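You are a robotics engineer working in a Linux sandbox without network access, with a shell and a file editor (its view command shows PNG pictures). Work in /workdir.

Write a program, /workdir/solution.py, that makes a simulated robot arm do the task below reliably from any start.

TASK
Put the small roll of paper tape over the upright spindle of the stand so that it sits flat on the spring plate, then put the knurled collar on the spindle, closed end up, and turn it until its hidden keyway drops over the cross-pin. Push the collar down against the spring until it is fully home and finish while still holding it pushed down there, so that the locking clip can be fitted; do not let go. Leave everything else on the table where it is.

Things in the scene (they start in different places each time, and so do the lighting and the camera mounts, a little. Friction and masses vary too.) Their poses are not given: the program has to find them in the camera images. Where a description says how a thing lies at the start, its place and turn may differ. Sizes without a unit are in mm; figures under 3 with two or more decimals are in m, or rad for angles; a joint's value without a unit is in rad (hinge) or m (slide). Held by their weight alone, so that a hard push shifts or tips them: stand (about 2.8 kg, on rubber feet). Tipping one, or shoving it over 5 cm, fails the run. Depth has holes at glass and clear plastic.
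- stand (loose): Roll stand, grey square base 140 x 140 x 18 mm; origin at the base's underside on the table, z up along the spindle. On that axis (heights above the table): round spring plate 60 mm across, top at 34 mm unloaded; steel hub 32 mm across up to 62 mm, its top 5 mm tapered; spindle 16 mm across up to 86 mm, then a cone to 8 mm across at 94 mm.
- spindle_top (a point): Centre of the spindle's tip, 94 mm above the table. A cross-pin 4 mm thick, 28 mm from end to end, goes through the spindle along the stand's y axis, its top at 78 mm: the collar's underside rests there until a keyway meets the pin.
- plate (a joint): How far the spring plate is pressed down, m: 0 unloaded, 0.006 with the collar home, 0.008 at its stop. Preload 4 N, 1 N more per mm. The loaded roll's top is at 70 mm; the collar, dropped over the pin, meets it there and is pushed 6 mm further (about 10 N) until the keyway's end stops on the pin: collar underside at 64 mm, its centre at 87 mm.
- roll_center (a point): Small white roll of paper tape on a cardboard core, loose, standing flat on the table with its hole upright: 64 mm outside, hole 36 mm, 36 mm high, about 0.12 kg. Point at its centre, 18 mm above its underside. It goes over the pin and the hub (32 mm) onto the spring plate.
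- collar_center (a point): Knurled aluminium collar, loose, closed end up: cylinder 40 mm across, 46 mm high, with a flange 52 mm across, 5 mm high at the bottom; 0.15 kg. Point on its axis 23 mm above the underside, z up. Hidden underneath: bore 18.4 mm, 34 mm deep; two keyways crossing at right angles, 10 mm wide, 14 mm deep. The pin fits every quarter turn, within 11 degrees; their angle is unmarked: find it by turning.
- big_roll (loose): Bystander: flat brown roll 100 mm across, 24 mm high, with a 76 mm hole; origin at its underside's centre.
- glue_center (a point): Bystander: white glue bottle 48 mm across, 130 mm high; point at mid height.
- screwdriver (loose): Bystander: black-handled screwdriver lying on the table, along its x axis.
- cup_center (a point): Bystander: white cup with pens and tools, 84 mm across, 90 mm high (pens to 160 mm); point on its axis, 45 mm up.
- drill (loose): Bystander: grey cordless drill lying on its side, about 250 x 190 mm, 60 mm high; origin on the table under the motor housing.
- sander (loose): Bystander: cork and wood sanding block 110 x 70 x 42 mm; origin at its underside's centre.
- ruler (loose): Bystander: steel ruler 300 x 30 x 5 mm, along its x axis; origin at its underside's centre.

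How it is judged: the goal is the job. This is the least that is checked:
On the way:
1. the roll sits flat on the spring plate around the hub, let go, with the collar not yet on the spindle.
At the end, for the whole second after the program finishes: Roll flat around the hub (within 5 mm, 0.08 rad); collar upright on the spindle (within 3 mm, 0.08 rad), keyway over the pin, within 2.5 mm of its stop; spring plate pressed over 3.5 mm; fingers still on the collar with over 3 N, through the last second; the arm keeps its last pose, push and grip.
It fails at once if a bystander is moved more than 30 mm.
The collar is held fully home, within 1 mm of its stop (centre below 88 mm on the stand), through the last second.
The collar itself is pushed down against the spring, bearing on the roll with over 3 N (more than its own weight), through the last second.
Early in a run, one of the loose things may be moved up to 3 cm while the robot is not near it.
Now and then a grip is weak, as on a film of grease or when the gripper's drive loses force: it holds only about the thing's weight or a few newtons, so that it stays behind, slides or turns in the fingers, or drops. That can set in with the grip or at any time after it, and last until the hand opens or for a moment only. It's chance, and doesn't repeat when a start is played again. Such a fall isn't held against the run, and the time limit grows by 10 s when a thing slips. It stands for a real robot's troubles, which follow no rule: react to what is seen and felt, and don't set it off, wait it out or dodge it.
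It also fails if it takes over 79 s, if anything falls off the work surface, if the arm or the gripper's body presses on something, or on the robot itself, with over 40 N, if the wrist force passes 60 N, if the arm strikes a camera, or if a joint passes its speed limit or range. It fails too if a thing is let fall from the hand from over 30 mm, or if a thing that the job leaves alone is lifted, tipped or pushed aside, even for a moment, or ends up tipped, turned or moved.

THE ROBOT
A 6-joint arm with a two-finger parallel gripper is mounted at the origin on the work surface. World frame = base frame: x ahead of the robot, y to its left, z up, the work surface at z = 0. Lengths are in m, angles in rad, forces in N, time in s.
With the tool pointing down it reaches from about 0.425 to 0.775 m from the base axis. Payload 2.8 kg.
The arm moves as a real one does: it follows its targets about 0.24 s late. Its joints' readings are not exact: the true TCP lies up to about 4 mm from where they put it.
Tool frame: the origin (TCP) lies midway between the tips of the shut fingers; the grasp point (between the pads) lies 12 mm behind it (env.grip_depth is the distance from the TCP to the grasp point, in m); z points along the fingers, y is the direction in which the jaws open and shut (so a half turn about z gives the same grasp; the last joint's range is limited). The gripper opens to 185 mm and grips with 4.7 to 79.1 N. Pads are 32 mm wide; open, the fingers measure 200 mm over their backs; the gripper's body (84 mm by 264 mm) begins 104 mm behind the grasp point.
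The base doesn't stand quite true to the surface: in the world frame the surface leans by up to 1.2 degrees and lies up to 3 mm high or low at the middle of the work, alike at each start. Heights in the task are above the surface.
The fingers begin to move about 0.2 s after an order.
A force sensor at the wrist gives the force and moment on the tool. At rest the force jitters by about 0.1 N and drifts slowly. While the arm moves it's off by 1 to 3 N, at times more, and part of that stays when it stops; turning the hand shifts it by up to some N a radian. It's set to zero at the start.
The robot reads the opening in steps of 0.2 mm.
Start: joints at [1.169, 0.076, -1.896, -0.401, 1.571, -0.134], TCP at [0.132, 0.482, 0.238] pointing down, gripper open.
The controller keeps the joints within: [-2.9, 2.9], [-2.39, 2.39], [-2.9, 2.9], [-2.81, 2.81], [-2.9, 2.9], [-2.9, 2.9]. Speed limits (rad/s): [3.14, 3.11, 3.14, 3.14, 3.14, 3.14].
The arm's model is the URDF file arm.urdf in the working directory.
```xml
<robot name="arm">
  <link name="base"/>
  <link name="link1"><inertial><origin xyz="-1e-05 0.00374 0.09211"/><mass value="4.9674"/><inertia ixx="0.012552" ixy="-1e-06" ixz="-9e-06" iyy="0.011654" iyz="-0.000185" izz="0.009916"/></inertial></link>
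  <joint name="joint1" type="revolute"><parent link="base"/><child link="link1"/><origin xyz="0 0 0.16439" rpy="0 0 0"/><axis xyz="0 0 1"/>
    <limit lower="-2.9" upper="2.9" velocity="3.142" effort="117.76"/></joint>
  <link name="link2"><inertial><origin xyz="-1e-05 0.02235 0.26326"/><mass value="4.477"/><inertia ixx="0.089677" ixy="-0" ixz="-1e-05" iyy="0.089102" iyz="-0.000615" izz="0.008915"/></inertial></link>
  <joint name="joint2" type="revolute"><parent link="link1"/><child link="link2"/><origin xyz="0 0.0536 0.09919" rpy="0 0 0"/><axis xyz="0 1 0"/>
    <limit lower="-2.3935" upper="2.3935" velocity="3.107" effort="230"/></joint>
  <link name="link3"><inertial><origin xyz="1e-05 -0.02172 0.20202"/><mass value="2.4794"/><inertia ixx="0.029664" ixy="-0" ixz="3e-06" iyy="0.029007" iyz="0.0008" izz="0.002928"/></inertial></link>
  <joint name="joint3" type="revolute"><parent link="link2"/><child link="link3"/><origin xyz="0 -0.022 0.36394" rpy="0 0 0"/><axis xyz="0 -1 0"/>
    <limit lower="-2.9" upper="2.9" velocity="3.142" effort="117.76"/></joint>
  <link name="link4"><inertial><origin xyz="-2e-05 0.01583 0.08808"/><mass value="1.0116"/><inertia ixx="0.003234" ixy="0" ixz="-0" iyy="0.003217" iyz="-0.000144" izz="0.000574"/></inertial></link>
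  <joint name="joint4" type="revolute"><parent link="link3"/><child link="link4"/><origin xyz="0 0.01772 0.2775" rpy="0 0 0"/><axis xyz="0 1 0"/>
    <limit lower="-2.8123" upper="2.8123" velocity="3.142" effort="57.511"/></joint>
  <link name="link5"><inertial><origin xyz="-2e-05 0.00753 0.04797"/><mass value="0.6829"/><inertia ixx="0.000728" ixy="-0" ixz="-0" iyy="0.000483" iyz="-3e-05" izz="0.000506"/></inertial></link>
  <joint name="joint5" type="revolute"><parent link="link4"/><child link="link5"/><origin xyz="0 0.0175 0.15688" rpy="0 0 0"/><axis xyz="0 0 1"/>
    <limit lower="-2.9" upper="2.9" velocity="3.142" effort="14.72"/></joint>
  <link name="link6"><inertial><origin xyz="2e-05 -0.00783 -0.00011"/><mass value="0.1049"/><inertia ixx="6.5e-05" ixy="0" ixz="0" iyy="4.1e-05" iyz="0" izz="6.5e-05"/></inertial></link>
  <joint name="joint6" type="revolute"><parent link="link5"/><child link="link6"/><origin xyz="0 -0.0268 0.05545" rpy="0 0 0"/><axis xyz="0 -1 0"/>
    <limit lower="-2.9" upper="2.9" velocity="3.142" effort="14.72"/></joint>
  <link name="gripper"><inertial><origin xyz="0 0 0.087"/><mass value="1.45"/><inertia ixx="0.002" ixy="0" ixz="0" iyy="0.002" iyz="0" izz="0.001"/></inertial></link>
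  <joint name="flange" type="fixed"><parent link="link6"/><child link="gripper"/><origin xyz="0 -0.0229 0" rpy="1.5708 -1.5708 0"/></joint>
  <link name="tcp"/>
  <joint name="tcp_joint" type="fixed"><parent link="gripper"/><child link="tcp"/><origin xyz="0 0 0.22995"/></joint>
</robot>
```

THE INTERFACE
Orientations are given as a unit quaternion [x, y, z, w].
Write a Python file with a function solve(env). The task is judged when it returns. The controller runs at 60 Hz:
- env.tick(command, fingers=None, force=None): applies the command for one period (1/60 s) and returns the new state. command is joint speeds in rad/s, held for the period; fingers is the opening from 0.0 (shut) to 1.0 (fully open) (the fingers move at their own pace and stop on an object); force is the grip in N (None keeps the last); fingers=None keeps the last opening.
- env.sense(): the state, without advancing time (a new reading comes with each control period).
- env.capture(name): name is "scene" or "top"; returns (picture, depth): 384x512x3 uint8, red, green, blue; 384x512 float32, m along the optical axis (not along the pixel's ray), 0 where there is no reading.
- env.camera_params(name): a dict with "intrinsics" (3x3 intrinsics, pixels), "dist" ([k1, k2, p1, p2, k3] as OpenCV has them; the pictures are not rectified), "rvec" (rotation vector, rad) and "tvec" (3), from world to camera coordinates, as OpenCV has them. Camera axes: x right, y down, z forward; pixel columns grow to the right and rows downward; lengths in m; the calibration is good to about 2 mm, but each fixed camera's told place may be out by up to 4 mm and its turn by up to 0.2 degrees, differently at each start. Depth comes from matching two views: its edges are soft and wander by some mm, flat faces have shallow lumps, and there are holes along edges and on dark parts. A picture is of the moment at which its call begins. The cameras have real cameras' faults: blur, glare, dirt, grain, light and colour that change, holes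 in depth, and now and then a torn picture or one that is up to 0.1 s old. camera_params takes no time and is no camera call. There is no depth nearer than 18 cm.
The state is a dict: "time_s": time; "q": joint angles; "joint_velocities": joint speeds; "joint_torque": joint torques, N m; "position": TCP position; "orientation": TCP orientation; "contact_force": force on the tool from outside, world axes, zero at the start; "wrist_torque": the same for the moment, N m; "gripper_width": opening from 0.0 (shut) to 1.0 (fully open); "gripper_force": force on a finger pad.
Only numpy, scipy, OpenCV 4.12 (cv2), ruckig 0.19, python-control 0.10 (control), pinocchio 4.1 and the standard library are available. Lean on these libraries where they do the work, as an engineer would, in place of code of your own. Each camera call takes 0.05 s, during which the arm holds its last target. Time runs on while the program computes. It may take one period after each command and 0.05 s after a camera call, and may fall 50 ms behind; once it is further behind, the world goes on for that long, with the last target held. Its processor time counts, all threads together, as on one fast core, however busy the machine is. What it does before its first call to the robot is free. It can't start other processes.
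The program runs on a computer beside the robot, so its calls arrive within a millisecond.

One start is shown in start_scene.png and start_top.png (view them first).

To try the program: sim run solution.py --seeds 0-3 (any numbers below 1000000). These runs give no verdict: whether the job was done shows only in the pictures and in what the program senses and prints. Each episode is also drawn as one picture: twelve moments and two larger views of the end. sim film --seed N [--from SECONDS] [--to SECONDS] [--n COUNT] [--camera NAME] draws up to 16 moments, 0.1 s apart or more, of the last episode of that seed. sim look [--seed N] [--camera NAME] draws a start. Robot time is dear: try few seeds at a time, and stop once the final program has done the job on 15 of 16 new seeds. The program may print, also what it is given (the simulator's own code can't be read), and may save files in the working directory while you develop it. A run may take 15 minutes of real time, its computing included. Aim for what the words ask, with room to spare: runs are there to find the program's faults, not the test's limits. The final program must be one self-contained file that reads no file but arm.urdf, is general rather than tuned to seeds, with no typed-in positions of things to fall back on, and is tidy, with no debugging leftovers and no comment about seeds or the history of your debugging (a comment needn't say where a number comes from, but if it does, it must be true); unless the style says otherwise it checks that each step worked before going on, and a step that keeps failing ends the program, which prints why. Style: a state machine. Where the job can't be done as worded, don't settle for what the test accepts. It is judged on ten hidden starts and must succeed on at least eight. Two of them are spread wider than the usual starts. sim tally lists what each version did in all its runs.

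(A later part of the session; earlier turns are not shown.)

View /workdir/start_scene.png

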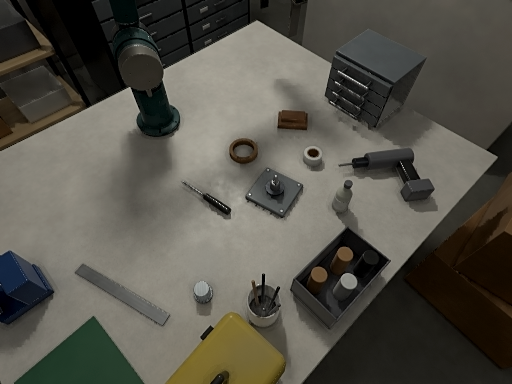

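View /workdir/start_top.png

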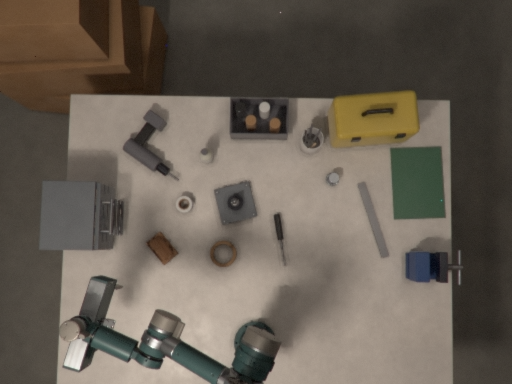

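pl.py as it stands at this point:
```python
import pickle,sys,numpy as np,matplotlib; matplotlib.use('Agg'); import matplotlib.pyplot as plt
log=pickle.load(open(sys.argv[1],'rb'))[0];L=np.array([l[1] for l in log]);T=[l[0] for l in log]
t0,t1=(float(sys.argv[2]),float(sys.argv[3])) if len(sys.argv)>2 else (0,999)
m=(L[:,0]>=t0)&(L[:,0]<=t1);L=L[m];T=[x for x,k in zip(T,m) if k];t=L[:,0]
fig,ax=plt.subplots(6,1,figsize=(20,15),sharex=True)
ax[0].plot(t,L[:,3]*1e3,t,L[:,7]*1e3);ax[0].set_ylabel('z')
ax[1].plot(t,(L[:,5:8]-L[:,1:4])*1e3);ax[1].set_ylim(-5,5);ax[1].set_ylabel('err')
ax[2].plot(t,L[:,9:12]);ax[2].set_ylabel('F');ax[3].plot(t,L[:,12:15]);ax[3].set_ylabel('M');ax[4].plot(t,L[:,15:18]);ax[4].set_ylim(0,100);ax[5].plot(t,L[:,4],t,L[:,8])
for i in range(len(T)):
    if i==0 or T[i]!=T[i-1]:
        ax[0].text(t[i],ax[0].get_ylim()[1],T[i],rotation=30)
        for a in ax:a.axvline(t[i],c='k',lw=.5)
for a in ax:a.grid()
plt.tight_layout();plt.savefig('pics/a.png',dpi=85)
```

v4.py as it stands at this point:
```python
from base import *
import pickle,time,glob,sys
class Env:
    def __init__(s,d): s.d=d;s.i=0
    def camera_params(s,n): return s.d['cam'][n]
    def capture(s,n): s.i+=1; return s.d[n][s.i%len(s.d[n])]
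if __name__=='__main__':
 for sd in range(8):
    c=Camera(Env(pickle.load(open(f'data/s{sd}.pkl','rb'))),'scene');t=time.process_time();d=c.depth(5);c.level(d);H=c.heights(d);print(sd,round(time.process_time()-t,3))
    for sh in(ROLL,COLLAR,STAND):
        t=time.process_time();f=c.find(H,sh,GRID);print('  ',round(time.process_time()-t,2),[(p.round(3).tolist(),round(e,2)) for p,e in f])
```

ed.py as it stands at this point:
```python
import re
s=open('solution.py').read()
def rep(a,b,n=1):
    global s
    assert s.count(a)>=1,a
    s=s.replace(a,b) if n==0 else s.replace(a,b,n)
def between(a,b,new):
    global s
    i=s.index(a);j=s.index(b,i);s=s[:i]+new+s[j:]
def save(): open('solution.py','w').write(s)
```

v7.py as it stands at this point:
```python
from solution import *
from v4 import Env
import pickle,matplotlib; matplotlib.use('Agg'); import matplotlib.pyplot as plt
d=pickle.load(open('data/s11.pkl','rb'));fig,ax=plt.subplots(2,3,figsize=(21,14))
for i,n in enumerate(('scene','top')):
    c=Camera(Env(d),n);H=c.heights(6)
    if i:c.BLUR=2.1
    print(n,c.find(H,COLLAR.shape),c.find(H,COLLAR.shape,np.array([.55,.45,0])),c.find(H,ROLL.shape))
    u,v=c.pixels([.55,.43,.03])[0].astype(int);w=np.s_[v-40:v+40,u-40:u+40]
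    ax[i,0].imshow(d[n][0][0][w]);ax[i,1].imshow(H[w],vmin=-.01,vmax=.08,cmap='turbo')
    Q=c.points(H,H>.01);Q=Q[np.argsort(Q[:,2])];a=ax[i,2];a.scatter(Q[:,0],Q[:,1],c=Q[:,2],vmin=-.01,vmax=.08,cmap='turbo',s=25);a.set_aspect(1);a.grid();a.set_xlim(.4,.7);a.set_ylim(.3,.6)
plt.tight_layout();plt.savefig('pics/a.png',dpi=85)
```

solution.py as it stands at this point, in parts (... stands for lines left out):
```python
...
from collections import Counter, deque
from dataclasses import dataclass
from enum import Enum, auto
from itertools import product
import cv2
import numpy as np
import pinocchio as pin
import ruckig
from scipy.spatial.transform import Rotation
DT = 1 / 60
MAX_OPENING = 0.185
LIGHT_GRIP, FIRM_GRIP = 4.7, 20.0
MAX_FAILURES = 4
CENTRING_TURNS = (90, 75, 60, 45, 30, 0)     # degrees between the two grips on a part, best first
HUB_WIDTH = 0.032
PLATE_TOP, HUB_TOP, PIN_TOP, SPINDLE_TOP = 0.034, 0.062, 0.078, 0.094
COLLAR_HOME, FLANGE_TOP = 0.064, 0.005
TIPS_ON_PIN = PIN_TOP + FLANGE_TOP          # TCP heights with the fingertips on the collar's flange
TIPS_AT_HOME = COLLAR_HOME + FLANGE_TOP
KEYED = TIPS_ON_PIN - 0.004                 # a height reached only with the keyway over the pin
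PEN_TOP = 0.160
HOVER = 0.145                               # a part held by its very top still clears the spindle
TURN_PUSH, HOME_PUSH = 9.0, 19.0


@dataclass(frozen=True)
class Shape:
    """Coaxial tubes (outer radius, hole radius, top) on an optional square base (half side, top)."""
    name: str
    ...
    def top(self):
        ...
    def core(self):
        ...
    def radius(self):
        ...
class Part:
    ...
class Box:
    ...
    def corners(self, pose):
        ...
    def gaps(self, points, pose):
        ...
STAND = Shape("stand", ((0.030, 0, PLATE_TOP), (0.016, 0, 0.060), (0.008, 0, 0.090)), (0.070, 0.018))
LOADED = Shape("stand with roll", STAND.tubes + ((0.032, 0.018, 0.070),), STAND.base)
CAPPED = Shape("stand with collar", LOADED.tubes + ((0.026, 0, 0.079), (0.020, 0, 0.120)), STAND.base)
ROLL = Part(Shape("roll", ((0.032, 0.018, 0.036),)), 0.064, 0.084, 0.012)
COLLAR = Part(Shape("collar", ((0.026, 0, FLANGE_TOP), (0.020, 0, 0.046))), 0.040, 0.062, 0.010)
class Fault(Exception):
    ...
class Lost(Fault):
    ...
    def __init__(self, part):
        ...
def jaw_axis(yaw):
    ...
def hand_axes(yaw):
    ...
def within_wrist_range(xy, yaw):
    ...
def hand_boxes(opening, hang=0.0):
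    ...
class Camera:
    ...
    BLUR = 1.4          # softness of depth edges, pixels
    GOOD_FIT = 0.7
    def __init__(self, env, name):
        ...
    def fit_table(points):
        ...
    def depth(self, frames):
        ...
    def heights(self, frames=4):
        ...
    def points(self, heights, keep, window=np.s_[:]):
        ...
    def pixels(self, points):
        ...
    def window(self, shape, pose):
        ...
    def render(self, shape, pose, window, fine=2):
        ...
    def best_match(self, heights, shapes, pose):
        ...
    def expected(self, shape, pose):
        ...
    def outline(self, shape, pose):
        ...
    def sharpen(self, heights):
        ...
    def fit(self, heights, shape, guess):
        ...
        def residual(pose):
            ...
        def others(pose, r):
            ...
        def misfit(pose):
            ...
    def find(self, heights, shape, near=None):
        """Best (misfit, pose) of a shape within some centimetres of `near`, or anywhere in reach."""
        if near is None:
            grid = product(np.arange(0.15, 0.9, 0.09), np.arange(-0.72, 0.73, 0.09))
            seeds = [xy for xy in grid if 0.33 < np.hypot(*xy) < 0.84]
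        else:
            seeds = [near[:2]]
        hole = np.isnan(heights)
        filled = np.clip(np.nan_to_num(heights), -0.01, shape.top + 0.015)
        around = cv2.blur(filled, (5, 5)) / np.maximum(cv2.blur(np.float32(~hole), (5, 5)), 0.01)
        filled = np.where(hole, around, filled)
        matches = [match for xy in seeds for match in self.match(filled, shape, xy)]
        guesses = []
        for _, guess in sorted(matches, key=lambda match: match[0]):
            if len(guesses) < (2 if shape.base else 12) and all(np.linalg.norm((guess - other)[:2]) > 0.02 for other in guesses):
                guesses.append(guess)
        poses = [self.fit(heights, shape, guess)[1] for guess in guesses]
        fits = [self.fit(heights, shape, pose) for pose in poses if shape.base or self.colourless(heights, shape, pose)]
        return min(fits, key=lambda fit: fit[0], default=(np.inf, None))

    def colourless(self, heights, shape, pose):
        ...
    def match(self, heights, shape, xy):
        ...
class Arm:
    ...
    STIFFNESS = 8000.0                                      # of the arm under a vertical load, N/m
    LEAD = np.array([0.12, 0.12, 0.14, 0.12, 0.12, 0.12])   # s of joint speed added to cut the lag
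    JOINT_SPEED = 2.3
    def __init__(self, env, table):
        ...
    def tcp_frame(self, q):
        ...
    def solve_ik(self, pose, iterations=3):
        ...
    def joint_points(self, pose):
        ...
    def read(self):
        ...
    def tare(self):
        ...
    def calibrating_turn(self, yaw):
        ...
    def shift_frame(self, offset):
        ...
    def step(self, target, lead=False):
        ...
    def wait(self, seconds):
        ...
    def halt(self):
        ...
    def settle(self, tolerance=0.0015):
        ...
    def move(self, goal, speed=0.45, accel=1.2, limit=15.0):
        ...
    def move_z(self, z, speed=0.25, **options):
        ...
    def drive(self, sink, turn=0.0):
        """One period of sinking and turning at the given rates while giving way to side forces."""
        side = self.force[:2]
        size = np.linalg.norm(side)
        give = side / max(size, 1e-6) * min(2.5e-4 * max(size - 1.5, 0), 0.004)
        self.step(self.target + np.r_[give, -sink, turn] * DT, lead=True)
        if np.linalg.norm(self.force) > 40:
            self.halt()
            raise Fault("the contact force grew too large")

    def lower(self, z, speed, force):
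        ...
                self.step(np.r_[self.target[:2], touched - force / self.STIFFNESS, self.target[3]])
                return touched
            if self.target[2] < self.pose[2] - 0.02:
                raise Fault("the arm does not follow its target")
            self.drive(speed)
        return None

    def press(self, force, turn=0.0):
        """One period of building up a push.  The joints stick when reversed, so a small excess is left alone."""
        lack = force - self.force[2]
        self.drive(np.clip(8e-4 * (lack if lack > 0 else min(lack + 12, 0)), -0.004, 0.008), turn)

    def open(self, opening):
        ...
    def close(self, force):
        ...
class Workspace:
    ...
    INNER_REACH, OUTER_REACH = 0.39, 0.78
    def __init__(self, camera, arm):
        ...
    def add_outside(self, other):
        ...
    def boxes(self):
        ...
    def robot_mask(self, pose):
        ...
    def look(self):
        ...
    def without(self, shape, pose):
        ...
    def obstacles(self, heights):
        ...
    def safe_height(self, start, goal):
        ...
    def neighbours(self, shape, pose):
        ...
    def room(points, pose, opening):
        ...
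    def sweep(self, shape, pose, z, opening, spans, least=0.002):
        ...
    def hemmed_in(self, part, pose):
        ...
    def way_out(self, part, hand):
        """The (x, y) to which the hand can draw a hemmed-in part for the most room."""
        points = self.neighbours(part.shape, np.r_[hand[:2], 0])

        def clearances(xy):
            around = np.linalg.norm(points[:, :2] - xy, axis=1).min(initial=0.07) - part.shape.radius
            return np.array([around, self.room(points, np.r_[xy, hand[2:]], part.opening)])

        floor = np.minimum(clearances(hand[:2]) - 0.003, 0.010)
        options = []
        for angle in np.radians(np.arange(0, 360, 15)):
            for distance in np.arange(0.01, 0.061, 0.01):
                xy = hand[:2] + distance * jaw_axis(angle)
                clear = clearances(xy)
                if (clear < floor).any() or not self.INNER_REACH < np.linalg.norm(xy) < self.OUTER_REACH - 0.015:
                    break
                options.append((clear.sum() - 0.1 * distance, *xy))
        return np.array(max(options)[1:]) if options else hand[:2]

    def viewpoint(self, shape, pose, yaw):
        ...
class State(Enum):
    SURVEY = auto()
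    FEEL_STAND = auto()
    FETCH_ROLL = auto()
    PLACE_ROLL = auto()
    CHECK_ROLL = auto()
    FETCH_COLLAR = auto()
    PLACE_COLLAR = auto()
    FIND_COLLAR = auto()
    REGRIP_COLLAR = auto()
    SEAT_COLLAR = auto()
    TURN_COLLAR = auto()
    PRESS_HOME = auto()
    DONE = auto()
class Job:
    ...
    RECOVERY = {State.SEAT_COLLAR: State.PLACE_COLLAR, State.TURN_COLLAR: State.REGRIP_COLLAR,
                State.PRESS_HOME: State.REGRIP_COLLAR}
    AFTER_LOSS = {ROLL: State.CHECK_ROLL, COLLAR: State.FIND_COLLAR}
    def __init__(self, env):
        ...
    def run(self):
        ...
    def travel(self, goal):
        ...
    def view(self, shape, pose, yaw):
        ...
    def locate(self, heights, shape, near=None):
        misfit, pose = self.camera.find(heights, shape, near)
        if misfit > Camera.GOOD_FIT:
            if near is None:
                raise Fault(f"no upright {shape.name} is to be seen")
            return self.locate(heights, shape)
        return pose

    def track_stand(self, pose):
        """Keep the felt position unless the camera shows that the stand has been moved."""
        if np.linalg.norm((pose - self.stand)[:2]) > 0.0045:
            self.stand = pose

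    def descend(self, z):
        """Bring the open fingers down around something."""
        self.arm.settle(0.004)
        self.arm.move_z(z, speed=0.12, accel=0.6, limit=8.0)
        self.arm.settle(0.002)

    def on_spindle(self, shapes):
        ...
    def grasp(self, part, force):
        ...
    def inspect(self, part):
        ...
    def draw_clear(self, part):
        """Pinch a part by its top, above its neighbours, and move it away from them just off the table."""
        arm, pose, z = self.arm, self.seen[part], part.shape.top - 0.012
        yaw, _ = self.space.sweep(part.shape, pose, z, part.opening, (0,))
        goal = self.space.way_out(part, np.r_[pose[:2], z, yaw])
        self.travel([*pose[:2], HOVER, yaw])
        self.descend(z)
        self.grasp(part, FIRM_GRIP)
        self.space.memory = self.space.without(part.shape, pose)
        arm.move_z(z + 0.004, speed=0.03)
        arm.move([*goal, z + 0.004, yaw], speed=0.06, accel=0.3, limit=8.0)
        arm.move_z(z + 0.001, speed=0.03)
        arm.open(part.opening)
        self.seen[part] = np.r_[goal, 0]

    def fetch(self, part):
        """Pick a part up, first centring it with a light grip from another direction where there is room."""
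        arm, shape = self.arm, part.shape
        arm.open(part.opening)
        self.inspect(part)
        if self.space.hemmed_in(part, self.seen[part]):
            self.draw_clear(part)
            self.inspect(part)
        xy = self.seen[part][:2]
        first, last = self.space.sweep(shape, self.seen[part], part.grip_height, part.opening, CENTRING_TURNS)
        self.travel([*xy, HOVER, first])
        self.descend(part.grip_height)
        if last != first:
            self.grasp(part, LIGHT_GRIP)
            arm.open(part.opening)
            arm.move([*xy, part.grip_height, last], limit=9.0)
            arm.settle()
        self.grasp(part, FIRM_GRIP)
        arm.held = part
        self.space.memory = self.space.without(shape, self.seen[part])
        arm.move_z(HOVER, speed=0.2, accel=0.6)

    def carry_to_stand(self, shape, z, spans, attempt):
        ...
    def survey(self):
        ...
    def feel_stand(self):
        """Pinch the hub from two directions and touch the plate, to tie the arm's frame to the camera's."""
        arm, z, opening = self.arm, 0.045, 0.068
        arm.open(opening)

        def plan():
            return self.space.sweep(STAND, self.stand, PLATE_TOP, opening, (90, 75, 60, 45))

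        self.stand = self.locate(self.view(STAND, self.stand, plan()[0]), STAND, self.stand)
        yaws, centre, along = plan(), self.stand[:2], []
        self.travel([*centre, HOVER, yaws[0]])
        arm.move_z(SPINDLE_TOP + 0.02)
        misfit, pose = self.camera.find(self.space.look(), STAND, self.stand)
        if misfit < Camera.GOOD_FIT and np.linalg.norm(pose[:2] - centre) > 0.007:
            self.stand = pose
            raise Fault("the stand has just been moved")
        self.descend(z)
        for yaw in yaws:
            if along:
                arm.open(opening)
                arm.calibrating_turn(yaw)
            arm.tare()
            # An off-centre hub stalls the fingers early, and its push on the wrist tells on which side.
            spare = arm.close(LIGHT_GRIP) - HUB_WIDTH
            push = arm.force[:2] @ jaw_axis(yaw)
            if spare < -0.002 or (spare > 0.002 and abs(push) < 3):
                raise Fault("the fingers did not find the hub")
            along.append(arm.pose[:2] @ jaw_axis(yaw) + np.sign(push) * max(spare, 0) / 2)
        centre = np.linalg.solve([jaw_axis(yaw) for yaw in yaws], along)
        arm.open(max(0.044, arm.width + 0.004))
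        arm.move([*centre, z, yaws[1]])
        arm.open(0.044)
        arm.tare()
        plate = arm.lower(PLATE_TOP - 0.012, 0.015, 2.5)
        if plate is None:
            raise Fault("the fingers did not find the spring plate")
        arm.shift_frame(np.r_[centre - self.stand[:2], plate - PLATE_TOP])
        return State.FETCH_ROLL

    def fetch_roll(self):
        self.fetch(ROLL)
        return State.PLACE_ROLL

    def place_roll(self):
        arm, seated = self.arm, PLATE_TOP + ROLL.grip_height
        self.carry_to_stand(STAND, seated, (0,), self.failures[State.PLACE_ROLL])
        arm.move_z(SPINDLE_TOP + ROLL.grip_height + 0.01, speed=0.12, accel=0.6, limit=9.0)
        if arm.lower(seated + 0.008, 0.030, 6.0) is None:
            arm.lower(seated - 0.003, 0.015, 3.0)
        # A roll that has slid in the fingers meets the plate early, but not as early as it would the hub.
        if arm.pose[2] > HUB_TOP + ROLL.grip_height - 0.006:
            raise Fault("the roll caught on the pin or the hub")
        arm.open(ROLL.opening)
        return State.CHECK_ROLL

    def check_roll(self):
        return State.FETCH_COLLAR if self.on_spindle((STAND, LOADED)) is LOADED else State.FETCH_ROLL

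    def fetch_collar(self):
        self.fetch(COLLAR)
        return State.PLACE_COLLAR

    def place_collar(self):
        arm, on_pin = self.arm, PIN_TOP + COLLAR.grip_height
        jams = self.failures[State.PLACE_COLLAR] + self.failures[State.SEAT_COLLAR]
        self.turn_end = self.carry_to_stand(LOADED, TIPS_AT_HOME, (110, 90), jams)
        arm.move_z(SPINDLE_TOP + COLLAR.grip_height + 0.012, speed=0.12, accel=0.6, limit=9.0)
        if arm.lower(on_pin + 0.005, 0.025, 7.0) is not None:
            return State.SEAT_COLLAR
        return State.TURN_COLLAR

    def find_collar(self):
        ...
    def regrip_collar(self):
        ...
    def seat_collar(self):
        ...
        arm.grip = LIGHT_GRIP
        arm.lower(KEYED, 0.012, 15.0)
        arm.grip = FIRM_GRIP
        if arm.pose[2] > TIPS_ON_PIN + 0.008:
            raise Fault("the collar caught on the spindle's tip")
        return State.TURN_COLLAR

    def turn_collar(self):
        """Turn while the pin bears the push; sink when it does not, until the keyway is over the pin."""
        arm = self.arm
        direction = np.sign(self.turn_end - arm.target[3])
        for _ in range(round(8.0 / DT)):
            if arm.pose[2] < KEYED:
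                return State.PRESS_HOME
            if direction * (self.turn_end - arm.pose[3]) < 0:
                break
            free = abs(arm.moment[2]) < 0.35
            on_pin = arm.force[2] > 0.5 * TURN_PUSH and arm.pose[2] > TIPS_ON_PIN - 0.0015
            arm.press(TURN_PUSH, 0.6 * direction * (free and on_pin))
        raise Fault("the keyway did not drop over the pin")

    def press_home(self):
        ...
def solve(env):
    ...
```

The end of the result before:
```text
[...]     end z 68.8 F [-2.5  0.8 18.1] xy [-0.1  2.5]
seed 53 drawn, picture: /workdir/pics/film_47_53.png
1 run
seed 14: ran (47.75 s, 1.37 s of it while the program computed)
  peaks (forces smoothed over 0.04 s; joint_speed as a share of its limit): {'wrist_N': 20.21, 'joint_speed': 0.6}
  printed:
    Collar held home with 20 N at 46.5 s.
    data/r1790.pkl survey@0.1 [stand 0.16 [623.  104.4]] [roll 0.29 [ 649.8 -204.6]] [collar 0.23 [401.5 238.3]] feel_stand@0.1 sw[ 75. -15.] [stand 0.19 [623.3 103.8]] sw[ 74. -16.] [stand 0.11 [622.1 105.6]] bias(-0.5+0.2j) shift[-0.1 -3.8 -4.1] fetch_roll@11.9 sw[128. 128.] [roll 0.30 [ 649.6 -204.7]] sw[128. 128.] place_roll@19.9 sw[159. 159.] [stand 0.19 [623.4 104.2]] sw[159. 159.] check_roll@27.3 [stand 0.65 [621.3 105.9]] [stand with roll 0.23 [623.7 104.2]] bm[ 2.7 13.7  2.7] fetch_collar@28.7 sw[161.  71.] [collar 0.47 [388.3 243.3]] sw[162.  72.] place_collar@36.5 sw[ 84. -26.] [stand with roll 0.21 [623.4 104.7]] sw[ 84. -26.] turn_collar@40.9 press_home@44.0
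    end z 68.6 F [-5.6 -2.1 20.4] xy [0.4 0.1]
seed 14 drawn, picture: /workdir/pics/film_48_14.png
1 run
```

```bash
cd /workdir; python - <<'E'
import pickle,numpy as np
np.set_printoptions(linewidth=200,precision=1,suppress=True)
for n in('6424','3980'):
    log=pickle.load(open(f'data/r{n}.pkl','rb'))[0];L=np.array([l[1] for l in log])
    m=(L[:,0]<12)&(L[:,15]<48)&(L[:,17]==0);print(n)
    for r in L[m]: print('%.2f'%r[0],'tgt',r[1:4]*1e3,'p',r[5:8]*1e3,round(np.degrees(r[8])),'F',r[9:12],'w',r[15:17])
E
python pl.py data/r6424.pkl 21 43
```

View /workdir/pics/a.png

```text
6424
7.19 tgt [621.7 -56.   45. ] p [622.5 -56.2  46.3] 10 F [ 0.4 -0.1  0.6] w [47.6  0. ]
7.21 tgt [621.7 -56.   45. ] p [622.5 -56.2  46.2] 10 F [ 0.4 -0.2  0.4] w [44.6  0. ]
7.22 tgt [621.7 -56.   45. ] p [622.5 -56.6  46.3] 10 F [ 2.4 -4.  -1. ] w [42.7  4.4]
7.24 tgt [621.7 -56.   45. ] p [622.5 -57.1  46.3] 10 F [ 4.  -8.7 -2.2] w [41.2  4.8]
7.26 tgt [621.7 -56.   45. ] p [622.5 -57.3  46.2] 10 F [ 3.1 -8.9 -1.7] w [39.7  4.6]
7.28 tgt [621.7 -56.   45. ] p [622.5 -57.6  46.2] 10 F [ 2.8 -9.1 -1. ] w [38.   4.8]
7.29 tgt [621.7 -56.   45. ] p [622.5 -57.8  46.2] 10 F [ 2.6 -9.5 -0.4] w [36.2  4.7]
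7.31 tgt [621.7 -56.   45. ] p [622.5 -58.   46.2] 10 F [ 2.5 -9.3  0.1] w [34.5  4.7]
7.33 tgt [621.7 -56.   45. ] p [622.5 -58.2  46.2] 10 F [ 2.6 -9.4  0.3] w [32.8  4.7]
7.34 tgt [621.7 -56.   45. ] p [622.5 -58.1  46.2] 10 F [ 1.2 -5.1  1.4] w [31.8  4.4]
7.36 tgt [621.7 -56.   45. ] p [622.5 -57.9  46.2] 10 F [-0.3 -1.3  2.5] w [31.8  4.7]
7.38 tgt [621.7 -56.   45. ] p [622.5 -58.   46.2] 10 F [-1.  -1.4  2.6] w [31.8  4.7]
7.39 tgt [621.7 -56.   45. ] p [622.5 -58.   46.2] 10 F [-1.1 -1.5  2.7] w [31.8  4.7]
7.41 tgt [621.7 -56.   45. ] p [622.5 -58.   46.2] 10 F [-1.1 -1.9  2.7] w [31.8  4.7]
7.42 tgt [621.7 -56.   45. ] p [622.5 -58.   46.2] 10 F [-1.2 -1.8  2.6] w [31.8  4.7]
10.31 tgt [622.6 -55.8  45.8] p [620.9 -55.7  44.5] -80 F [ 0.1 -0.2 -0.2] w [47.6  0. ]
10.32 tgt [622.6 -55.8  45.8] p [621.  -55.7  44.6] -80 F [ 0.1 -0.  -0.2] w [44.6  0. ]
10.34 tgt [622.6 -55.8  45.8] p [621.1 -55.7  44.7] -80 F [ 0.1 -0.2 -0.1] w [41.4  0. ]
10.36 tgt [622.6 -55.8  45.8] p [621.2 -55.8  44.8] -80 F [ 0.2 -0.4  0.1] w [38.5  0. ]
10.38 tgt [622.6 -55.8  45.8] p [621.1 -55.9  44.7] -80 F [-5.7 -0.2  3. ] w [36.5  4.8]
10.39 tgt [622.6 -55.8  45.8] p [621.  -55.9  44.6] -80 F [-10.4   0.4   7. ] w [36.   4.7]
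10.41 tgt [622.6 -55.8  45.8] p [620.9 -55.9  44.6] -80 F [-9.7  0.8  8.6] w [36.   4.8]
10.43 tgt [622.6 -55.8  45.8] p [620.9 -56.   44.6] -80 F [-9.8  0.6  8.9] w [36.   4.7]
10.44 tgt [622.6 -55.8  45.8] p [620.9 -56.   44.6] -80 F [-9.6  0.5  8.6] w [36.   4.7]
10.46 tgt [622.6 -55.8  45.8] p [620.9 -55.9  44.6] -80 F [-9.6  0.6  8.4] w [36.   4.7]
10.47 tgt [622.6 -55.8  45.8] p [620.9 -55.9  44.6] -80 F [-9.6  0.6  8.6] w [36.   4.7]
3980
6.87 tgt [443.4  56.6  45. ] p [444.5  56.5  46.2] 77 F [-0.1  0.2  1. ] w [47.6  0. ]
6.88 tgt [443.4  56.6  45. ] p [444.5  56.5  46.1] 77 F [-0.3  0.2  1. ] w [44.6  0. ]
6.90 tgt [443.4  56.6  45. ] p [444.5  56.5  46.1] 77 F [-0.1  0.2  1.1] w [41.4  0. ]
6.92 tgt [443.4  56.6  45. ] p [444.5  56.5  46.1] 77 F [-0.   0.2  1. ] w [38.5  0. ]
6.93 tgt [443.4  56.6  45. ] p [444.5  56.5  46. ] 77 F [-0.   0.1  0.9] w [35.3  0. ]
6.95 tgt [443.4  56.6  45. ] p [444.4  56.5  46. ] 77 F [-1.  -0.3  2.2] w [32.3  2.4]
6.97 tgt [443.4  56.6  45. ] p [444.2  56.6  45.9] 77 F [-4.3  0.1  4.7] w [31.6  4.6]
6.98 tgt [443.4  56.6  45. ] p [444.2  56.6  45.9] 77 F [-5.2  0.2  6.4] w [31.6  4.8]
7.00 tgt [443.4  56.6  45. ] p [444.2  56.6  45.9] 77 F [-3.4  0.2  6.8] w [31.6  4.7]
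7.02 tgt [443.4  56.6  45. ] p [444.2  56.6  45.9] 77 F [-3.3  0.4  6.6] w [31.6  4.7]
7.03 tgt [443.4  56.6  45. ] p [444.2  56.6  45.9] 77 F [-3.6  0.3  6.4] w [31.6  4.7]
7.05 tgt [443.4  56.6  45. ] p [444.2  56.6  45.9] 77 F [-3.6  0.4  6.4] w [31.6  4.7]
9.93 tgt [444.   56.6  45.5] p [443.3  56.6  45. ] -13 F [ 0.2  0.1 -0. ] w [47.6  0. ]
9.95 tgt [444.   56.6  45.5] p [443.2  56.5  44.9] -13 F [-0.5  0.3  0.6] w [44.6  4.8]
9.97 tgt [444.   56.6  45.5] p [443.1  55.8  44.8] -13 F [-2.7 -4.6  2. ] w [42.9  4.6]
9.98 tgt [444.   56.6  45.5] p [443.   55.2  44.8] -13 F [-4.2 -9.3  3.3] w [41.7  4.7]
10.00 tgt [444.   56.6  45.5] p [443.   54.9  44.7] -13 F [-4.5 -9.2  4.3] w [40.9  4.9]
10.02 tgt [444.   56.6  45.5] p [443.   54.9  44.7] -13 F [-4.7 -9.1  4.7] w [40.7  4.7]
10.03 tgt [444.   56.6  45.5] p [443.   54.8  44.7] -13 F [-4.9 -8.4  4.9] w [40.7  4.7]
10.05 tgt [444.   56.6  45.5] p [443.   54.8  44.7] -13 F [-5.1 -8.5  5.3] w [40.4  4.7]
10.07 tgt [444.   56.6  45.5] p [443.   54.8  44.7] -13 F [-5.2 -8.5  5.5] w [40.4  4.7]
10.08 tgt [444.   56.6  45.5] p [443.   54.7  44.7] -13 F [-5.4 -8.3  5.5] w [40.4  4.7]
10.10 tgt [444.   56.6  45.5] p [443.   54.7  44.7] -13 F [-5.5 -8.3  5.6] w [40.4  4.7]
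```

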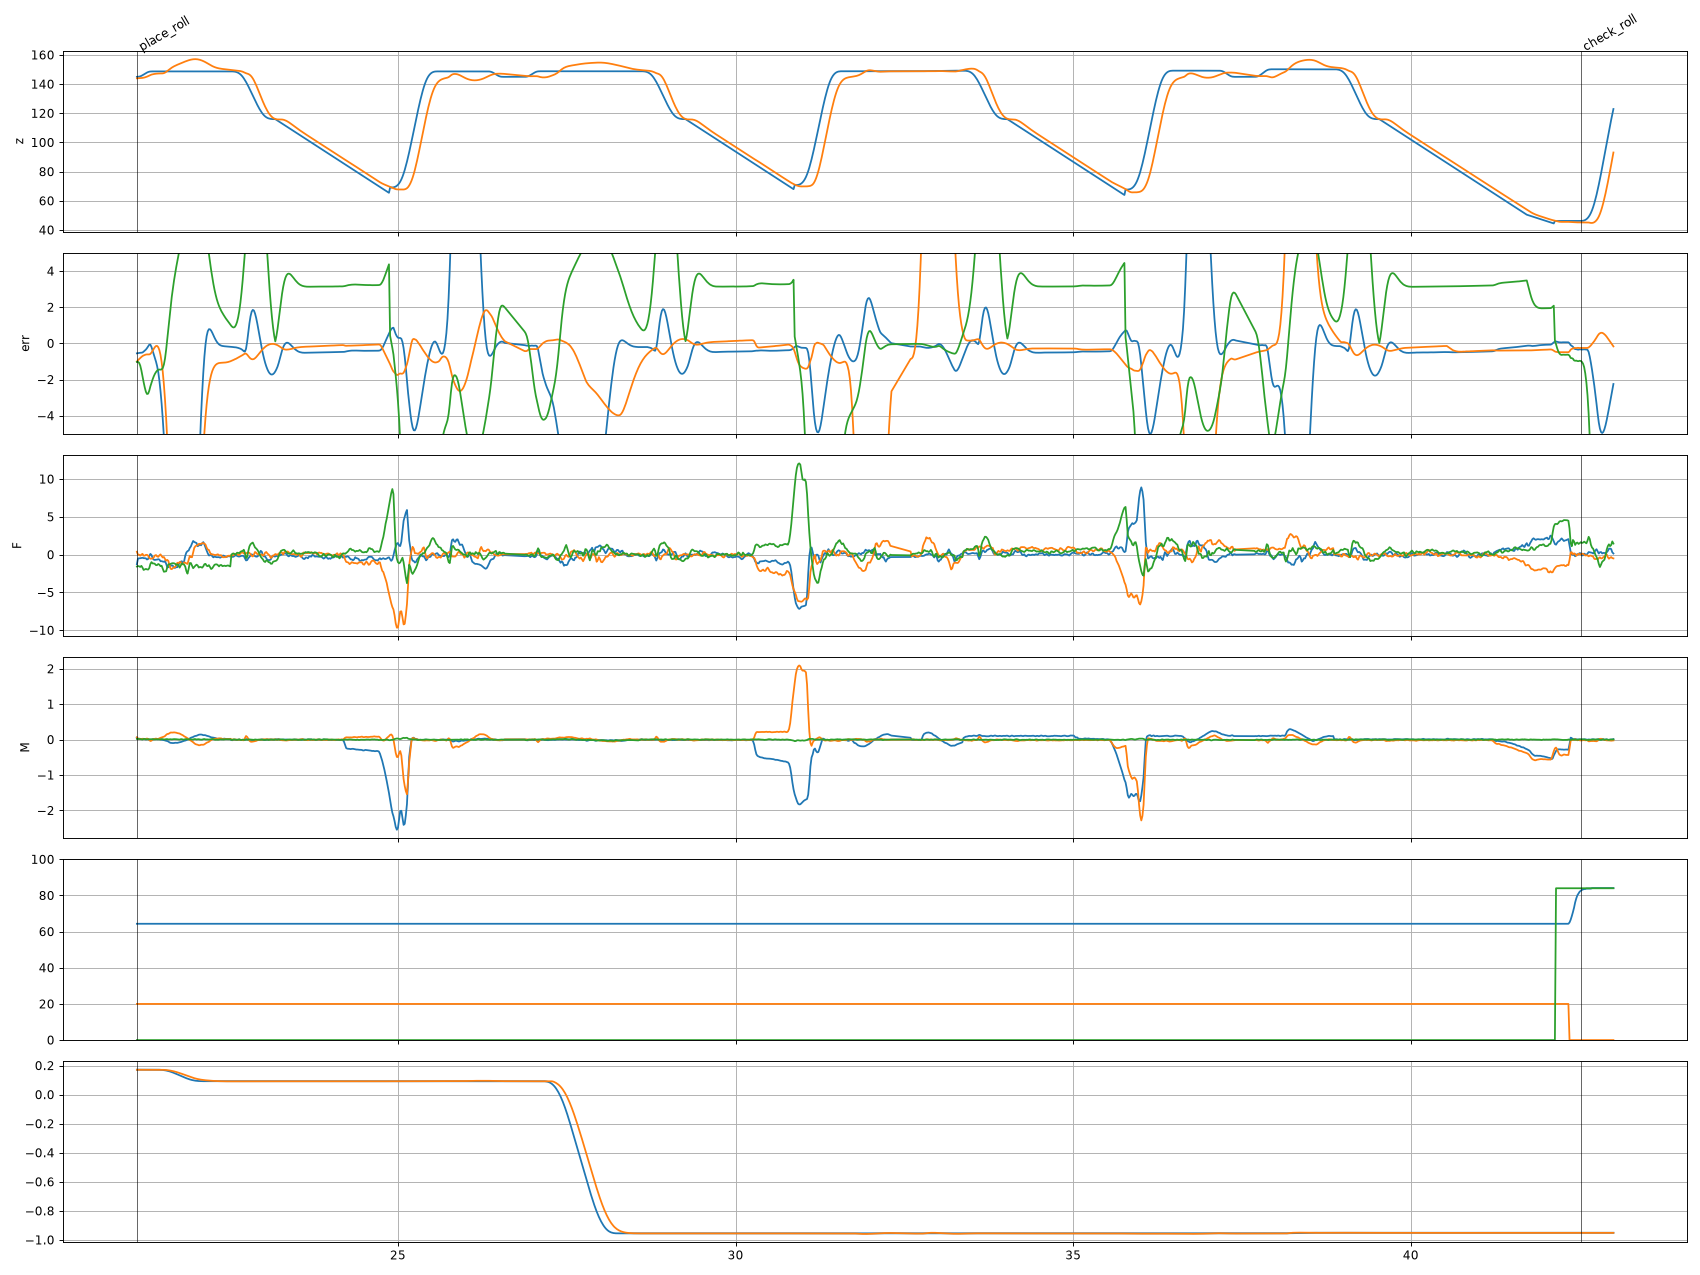

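```bash
cd /workdir; cat > v12.py <<'E'
from solution import *
from v4 import Env
import pickle,time,matplotlib; matplotlib.use('Agg'); import matplotlib.pyplot as plt
Env.sense=lambda s:s.d['s']
j=Job(Env(pickle.load(open('data/s11.pkl','rb'))));log,looks,_=pickle.load(open('data/r7692.pkl','rb'));sp=j.space
fig,ax=plt.subplots(2,4,figsize=(22,12));k=0
poses=[(527.4,454.2),(531.3,458),(532.3,456.6),(587.4,462.9)];print([t for t,h in looks])
for t,h in looks:
    h=h.astype(np.float32);sp.memory=np.where(np.isnan(h),sp.memory,h)
    if t>30 and k<4:
        p=np.r_[poses[min(k,2)],0]/1e3;pts=sp.neighbours(COLLAR.shape,p);ax[0,k].imshow(h[90:170,320:400],vmin=0,vmax=.08,cmap='turbo')
        a=ax[1,k];q=pts[np.argsort(pts[:,2])];a.scatter(q[:,0],q[:,1],c=q[:,2],vmin=0,vmax=.08,cmap='turbo',s=14);a.add_patch(plt.Circle(p[:2],.026,fill=False));a.set_aspect(1);a.set_xlim(.43,.63);a.set_ylim(.36,.56);k+=1
        print(t,[round(1e3*max(sp.room(pts,np.r_[p[:2],.034,y],o) for y in np.radians(np.arange(0,360,5))),1) for o in(.062,.054)],sp.way_out(COLLAR,np.r_[p[:2],.034,np.radians(91)])-p[:2])
plt.tight_layout();plt.savefig('pics/a.png',dpi=85)
E
python v12.py
```

View /workdir/pics/a.png

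```text
[0.15, 4.1833, 5.6417, 14.5167, 22.4, 28.9833, 31.4167, 40.175, 40.7833, 41.5583, 47.5333, 52.75]
31.4167 [np.float64(8.4), np.float64(8.4)] [0.00866025 0.005     ]
40.175 [np.float64(1.9), np.float64(1.9)] [0.04330127 0.025     ]
40.7833 [np.float64(1.8), np.float64(1.8)] [0.04330127 0.025     ]
41.5583 [np.float64(3.3), np.float64(3.3)] [0.06 0.  ]
```

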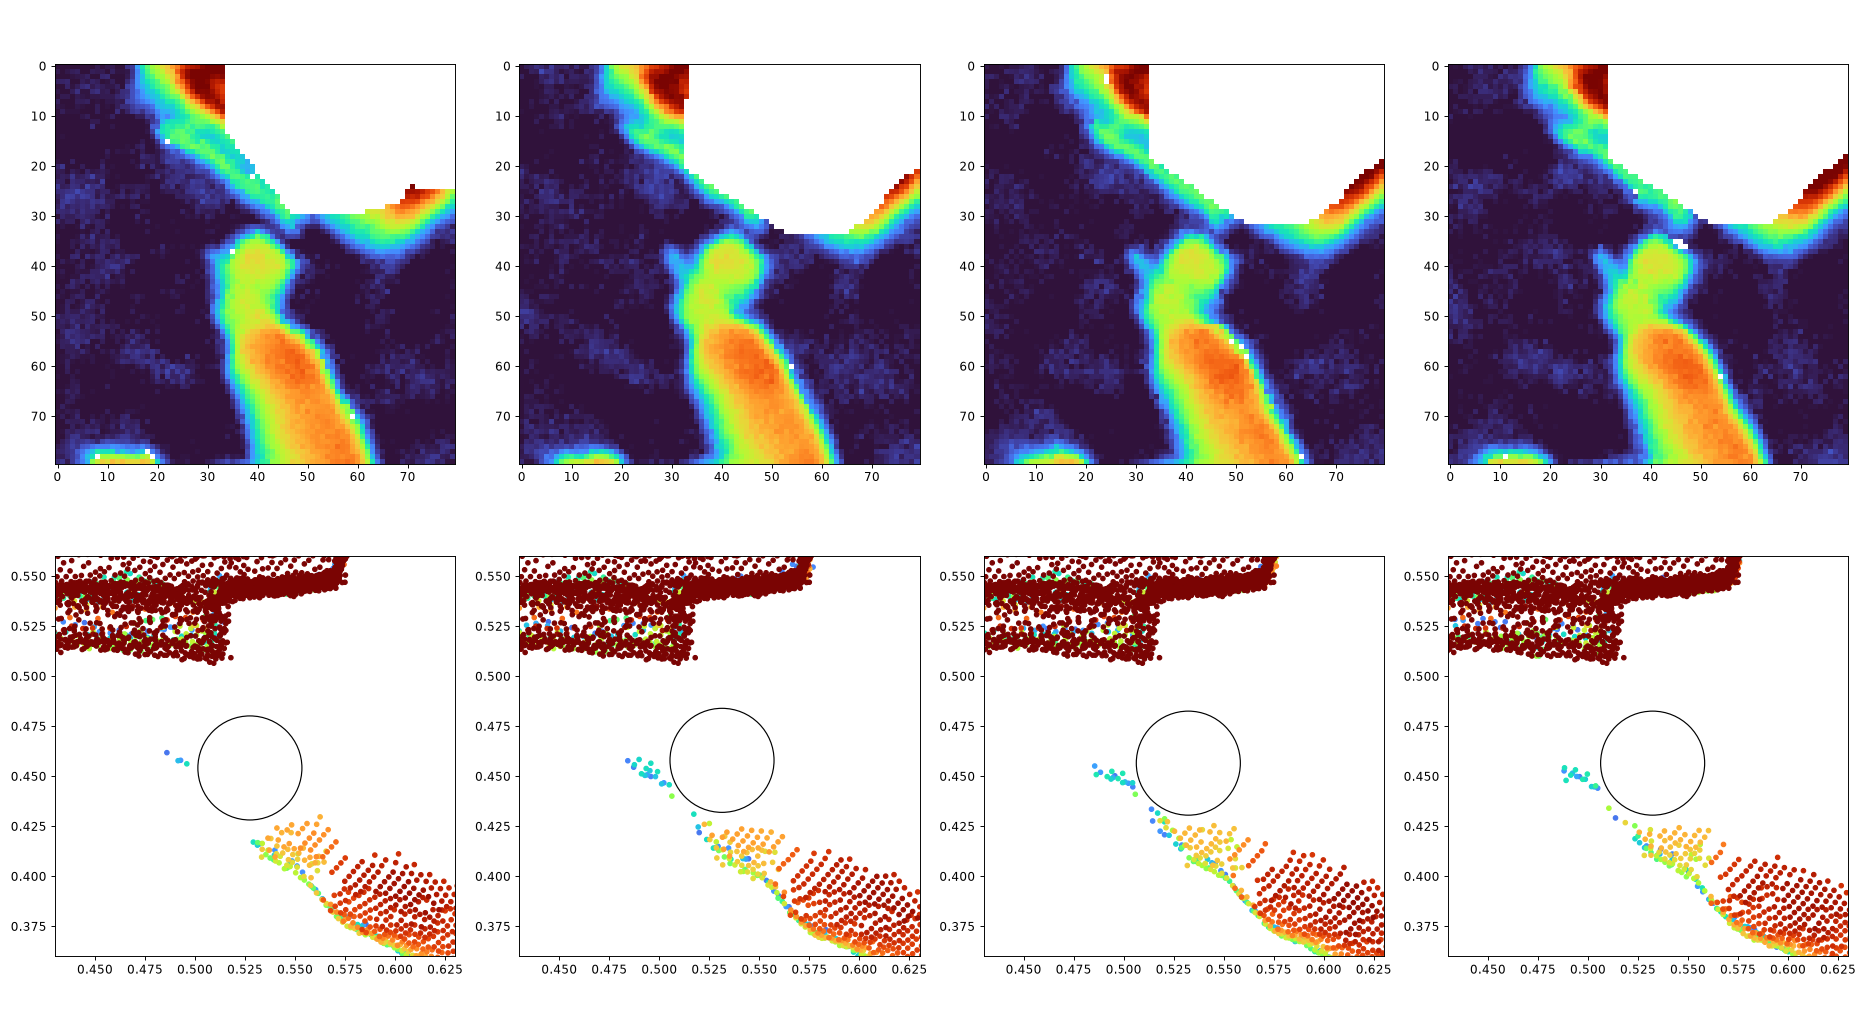

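```bash
cd /workdir; cat > e9.py <<'E'
from ed import *
rep("floor = np.minimum(clearances(hand[:2]) - 0.003, 0.010)","floor = np.minimum(clearances(hand[:2]) - 0.003, 0.003)")
rep('''            for distance in np.arange(0.01, 0.061, 0.01):''','''            tightest = np.inf
            for distance in np.arange(0.01, 0.061, 0.01):''')
rep('''                options.append((clear.sum() - 0.1 * distance, *xy))''','''                tightest = min(tightest, clear.min())
                options.append((clear.sum() + tightest - 0.1 * distance, *xy))''')
rep('''        if self.space.hemmed_in(part, self.seen[part]):
            self.draw_clear(part)
            self.inspect(part)
''','''        for _ in range(2):
            if not self.space.hemmed_in(part, self.seen[part]):
                break
            self.draw_clear(part)
            self.inspect(part)
''')
rep("part.opening, (0,))\n        goal","part.opening, (0,), least=0.001)\n        goal")
rep("        poses = [self.fit(","        if near is not None and not shape.base:\n            guesses.append(near)\n        poses = [self.fit(")
between("    def track_stand(","    def descend(",'''    def track_stand(self, pose):
        """Follow the camera where it shows that the stand has moved, but not within its own scatter."""
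        trust = np.clip((np.linalg.norm((pose - self.stand)[:2]) - 0.0015) / 0.004, 0, 1)
        self.stand = np.r_[self.stand[:2] + trust * (pose - self.stand)[:2], pose[2]]

''')
rep('''        arm.shift_frame(np.r_[centre - self.stand[:2], plate - PLATE_TOP])
''','''        # A pinch can slide the stand a little, so the camera's side of the comparison is taken afterwards.
        self.stand = self.locate(self.view(STAND, self.stand, yaws[1]), STAND, self.stand)
        if np.linalg.norm(centre - self.stand[:2]) > 0.012:
            raise Fault("the stand is not seen where it was felt")
        arm.shift_frame(np.r_[centre - self.stand[:2], plate - PLATE_TOP])
''')
rep("min(2.5e-4 * max(size - 1.5, 0), 0.004)","min(3.5e-4 * max(size - 1.5, 0), 0.004)")
rep('''    def press(self''','''    def insert(self, z, speed, force):
        """Sink to z, slowing and giving way to whatever guides the part; False if it stalls on the way."""
        heights = deque(maxlen=round(0.8 / DT))
        for _ in range(round(8.0 / DT)):
            if self.pose[2] <= z:
                return True
            if self.force[2] < force / 3:
                self.drive(speed)
            elif speed > 0.015:
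                speed = 0.015
                self.step(np.r_[self.target[:2], self.pose[2] - force / self.STIFFNESS, self.target[3]])
            else:
                self.press(force)
            heights.append(self.pose[2])
            if len(heights) == heights.maxlen and heights[0] - heights[-1] < 0.0003:
                break
        return False

    def press(self''')
rep('''        if arm.lower(seated + 0.008, 0.030, 6.0) is None:
            arm.lower(seated - 0.003, 0.015, 3.0)
''','''        if arm.insert(seated + 0.006, 0.030, INSERT_PUSH):
            arm.insert(seated, 0.015, INSERT_PUSH)
''')
rep("HUB_TOP + ROLL.grip_height - 0.006:","HUB_TOP + ROLL.grip_height - 0.007:")
rep('''        if arm.lower(on_pin + 0.005, 0.025, 7.0) is not None:
            return State.SEAT_COLLAR
        return State.TURN_COLLAR
''','''        return State.TURN_COLLAR if arm.insert(on_pin + 0.004, 0.025, INSERT_PUSH) else State.SEAT_COLLAR
''')
rep("TURN_PUSH, HOME_PUSH = 9.0, 19.0","INSERT_PUSH, TURN_PUSH, HOME_PUSH = 10.0, 9.0, 19.0")
save()
E
python e9.py; cat solution.py dbg_tail.py > dbg.py; for s in 39 21 32; do sim run dbg.py --seeds $s; done
cat > scan.py <<'E'
import pickle,numpy as np,glob,sys
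for f in sorted(glob.glob('data/r*.pkl')):
    log=pickle.load(open(f,'rb'))[0]
    if not log:continue
    L=np.array([l[1] for l in log]);T=np.array([l[0] for l in log])
    m=np.isin(T,['place_roll','place_collar','turn_collar'])&(L[:,17]==0)
    k=np.flatnonzero((T=='turn_collar')&(L[:,11]>3));r=np.flatnonzero((T=='place_roll')&(L[:,11]>3)&(L[:,7]<.07))
    if m.any():print(f,'min grip %.1f'%L[m,16].min(),'pin z',L[k[:1],7].round(4),'plate z',L[r[:1],7].round(4),'lat %.1f'%np.hypot(L[m,9],L[m,10]).max())
E
python scan.py
```

```text
seed 39: ran (52.25 s, 1.97 s of it while the program computed)
  peaks (forces smoothed over 0.04 s; joint_speed as a share of its limit): {'wrist_N': 19.47, 'joint_speed': 0.57}
  printed:
    Collar held home with 21 N at 51.0 s.
    data/r6424.pkl survey@0.1 [stand 0.19 [621.8 -55.8]] [roll 0.28 [ 640.5 -212.9]] [collar 0.41 [567.8 402.9]] feel_stand@0.1 sw[ 10. -80.] [stand 0.19 [622.6 -56.1]] sw[  5. -85.] [stand inf [621.6 -57.3]] bias(1.2-0.4j) [stand 0.16 [621.5 -52. ]] shift[-1.7 -6.7  5.3] fetch_roll@13.1 sw[2. 2.] [roll 0.29 [ 640.4 -213.2]] sw[2. 2.] place_roll@19.7 sw[0. 0.] [stand 0.17 [621.5 -51.3]] sw[0. 0.] check_roll@25.5 [stand 0.67 [621.4 -52.6]] [stand with roll 0.20 [620.7 -50.7]] bm[ 2.1 16.8  2.1] fetch_collar@27.0 sw[  0. -90.] [collar 0.37 [568.4 403. ]] sw[-5. -5.] sw[-6. 84.] [collar 0.22 [539.4 362.9]] sw[14. 59.] place_collar@41.3 sw[ 60. -50.] [stand with roll 0.24 [621.2 -50.5]] sw[ -20. -110.] turn_collar@46.8 press_home@48.6
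    end z 68.7 F [-4.1 -0.5 20.6] xy [ 0.8 -0.6]
seed 39 drawn, picture: /workdir/pics/film_49_39.png
1 run
seed 21: ran (52.93 s, 1.61 s of it while the program computed)
  peaks (forces smoothed over 0.04 s; joint_speed as a share of its limit): {'wrist_N': 20.32, 'joint_speed': 0.51}
  printed:
    Collar held home with 17 N at 51.6 s.
    data/r9797.pkl survey@0.1 [stand 0.25 [ 484.4 -105.8]] [roll 0.33 [ 644.7 -201.3]] [collar 0.20 [587.8 267.2]] feel_stand@0.1 sw[ 73. -17.] [stand 0.25 [ 483.7 -105.5]] sw[ 73. -17.] [stand inf [ 488.2 -109.7]] bias(1-1.1j) [stand 0.26 [ 483.3 -105.4]] shift[-0.7 -1.5 -6.3] fetch_roll@13.8 sw[-12.  18.] [roll 0.32 [ 644.4 -201.9]] sw[-12.  18.] place_roll@21.3 sw[18. 18.] [stand 0.22 [ 483.8 -105.1]] sw[18. 18.] check_roll@27.1 [stand 0.64 [ 483.3 -102.9]] [stand with roll 0.32 [ 485.7 -105.2]] bm[ 3.7 14.5  3.7] fetch_collar@28.5 sw[ 19. -71.] [collar 0.33 [608.5 266.2]] sw[69. 69.] sw[ 66. -24.] [collar 0.30 [581.1 221. ]] sw[ 51. 126.] place_collar@43.1 sw[128.  18.] [stand with roll 0.28 [ 485.1 -105.1]] sw[128.  18.] turn_collar@47.6 press_home@49.3
    end z 68.8 F [-2.3  0.8 17.5] xy [ 1.  -0.8]
seed 21 drawn, picture: /workdir/pics/film_50_21.png
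1 run
seed 32: ran (43.65 s, 1.33 s of it while the program computed)
  peaks (forces smoothed over 0.04 s; joint_speed as a share of its limit): {'wrist_N': 20.49, 'joint_speed': 0.6}
  printed:
    Collar held home with 17 N at 42.4 s.
    data/r8680.pkl survey@0.1 [stand 0.20 [504.4  68.3]] [roll 0.26 [ 495.1 -135.2]] [collar 0.24 [651.1 288.9]] feel_stand@0.1 sw[ 73. -17.] [stand 0.23 [504.3  68. ]] sw[ 73. -17.] [stand 0.17 [502.7  68.6]] bias(-2-0.1j) [stand 0.19 [500.8  69. ]] shift[ 4.3 -2.1 -1.3] fetch_roll@13.0 sw[ -15. -105.] [roll 0.26 [ 487.7 -162.4]] sw[ -13. -103.] place_roll@20.9 sw[-102. -102.] [stand 0.21 [501.   68.8]] sw[-102. -102.] check_roll@26.7 [stand 0.70 [499.   69.8]] [stand with roll 0.23 [500.   69.5]] bm[ 2.9 15.2  2.9] fetch_collar@28.2 sw[-81. -81.] [collar 0.20 [651.7 289.3]] sw[-31. -31.] place_collar@34.3 sw[ -32. -142.] [stand with roll 0.23 [500.9  68.8]] sw[ -32. -142.] turn_collar@38.5 press_home@40.0
    end z 68.6 F [-2.8 -0.3 17.5] xy [ 0.7 -0. ]
seed 32 drawn, picture: /workdir/pics/film_51_32.png
1 run
data/r0284.pkl min grip 20.0 pin z [0.0868] plate z [0.046] lat 9.3
data/r0330.pkl min grip 8.5 pin z [0.0925] plate z [0.0505] lat 2.9
data/r0403.pkl min grip 19.1 pin z [0.0881] plate z [0.0474] lat 3.5
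data/r1790.pkl min grip 18.6 pin z [0.0877] plate z [0.0459] lat 3.6
data/r3668.pkl min grip 20.0 pin z [] plate z [0.0464] lat 3.9
data/r3980.pkl min grip 20.0 pin z [0.088] plate z [0.0452] lat 9.4
data/r4093.pkl min grip 20.0 pin z [0.0879] plate z [0.0475] lat 3.0
data/r5290.pkl min grip 20.0 pin z [0.0877] plate z [0.0454] lat 2.8
data/r6424.pkl min grip 20.0 pin z [0.0868] plate z [0.0471] lat 3.4
data/r6605.pkl min grip 20.0 pin z [0.0792] plate z [0.0467] lat 3.2
data/r6971.pkl min grip 20.0 pin z [0.0889] plate z [0.046] lat 8.9
data/r7229.pkl min grip 20.0 pin z [0.0877] plate z [0.0469] lat 3.6
data/r7498.pkl min grip 11.3 pin z [0.0795] plate z [0.0504] lat 3.2
data/r7692.pkl min grip 20.0 pin z [0.0794] plate z [0.0461] lat 3.1
data/r8680.pkl min grip 20.0 pin z [0.0795] plate z [0.0468] lat 4.2
data/r9409.pkl min grip 20.0 pin z [0.0883] plate z [0.0457] lat 3.1
data/r9743.pkl min grip 20.0 pin z [0.0925] plate z [0.0471] lat 7.6
data/r9797.pkl min grip 20.0 pin z [0.0804] plate z [0.0473] lat 3.2
```

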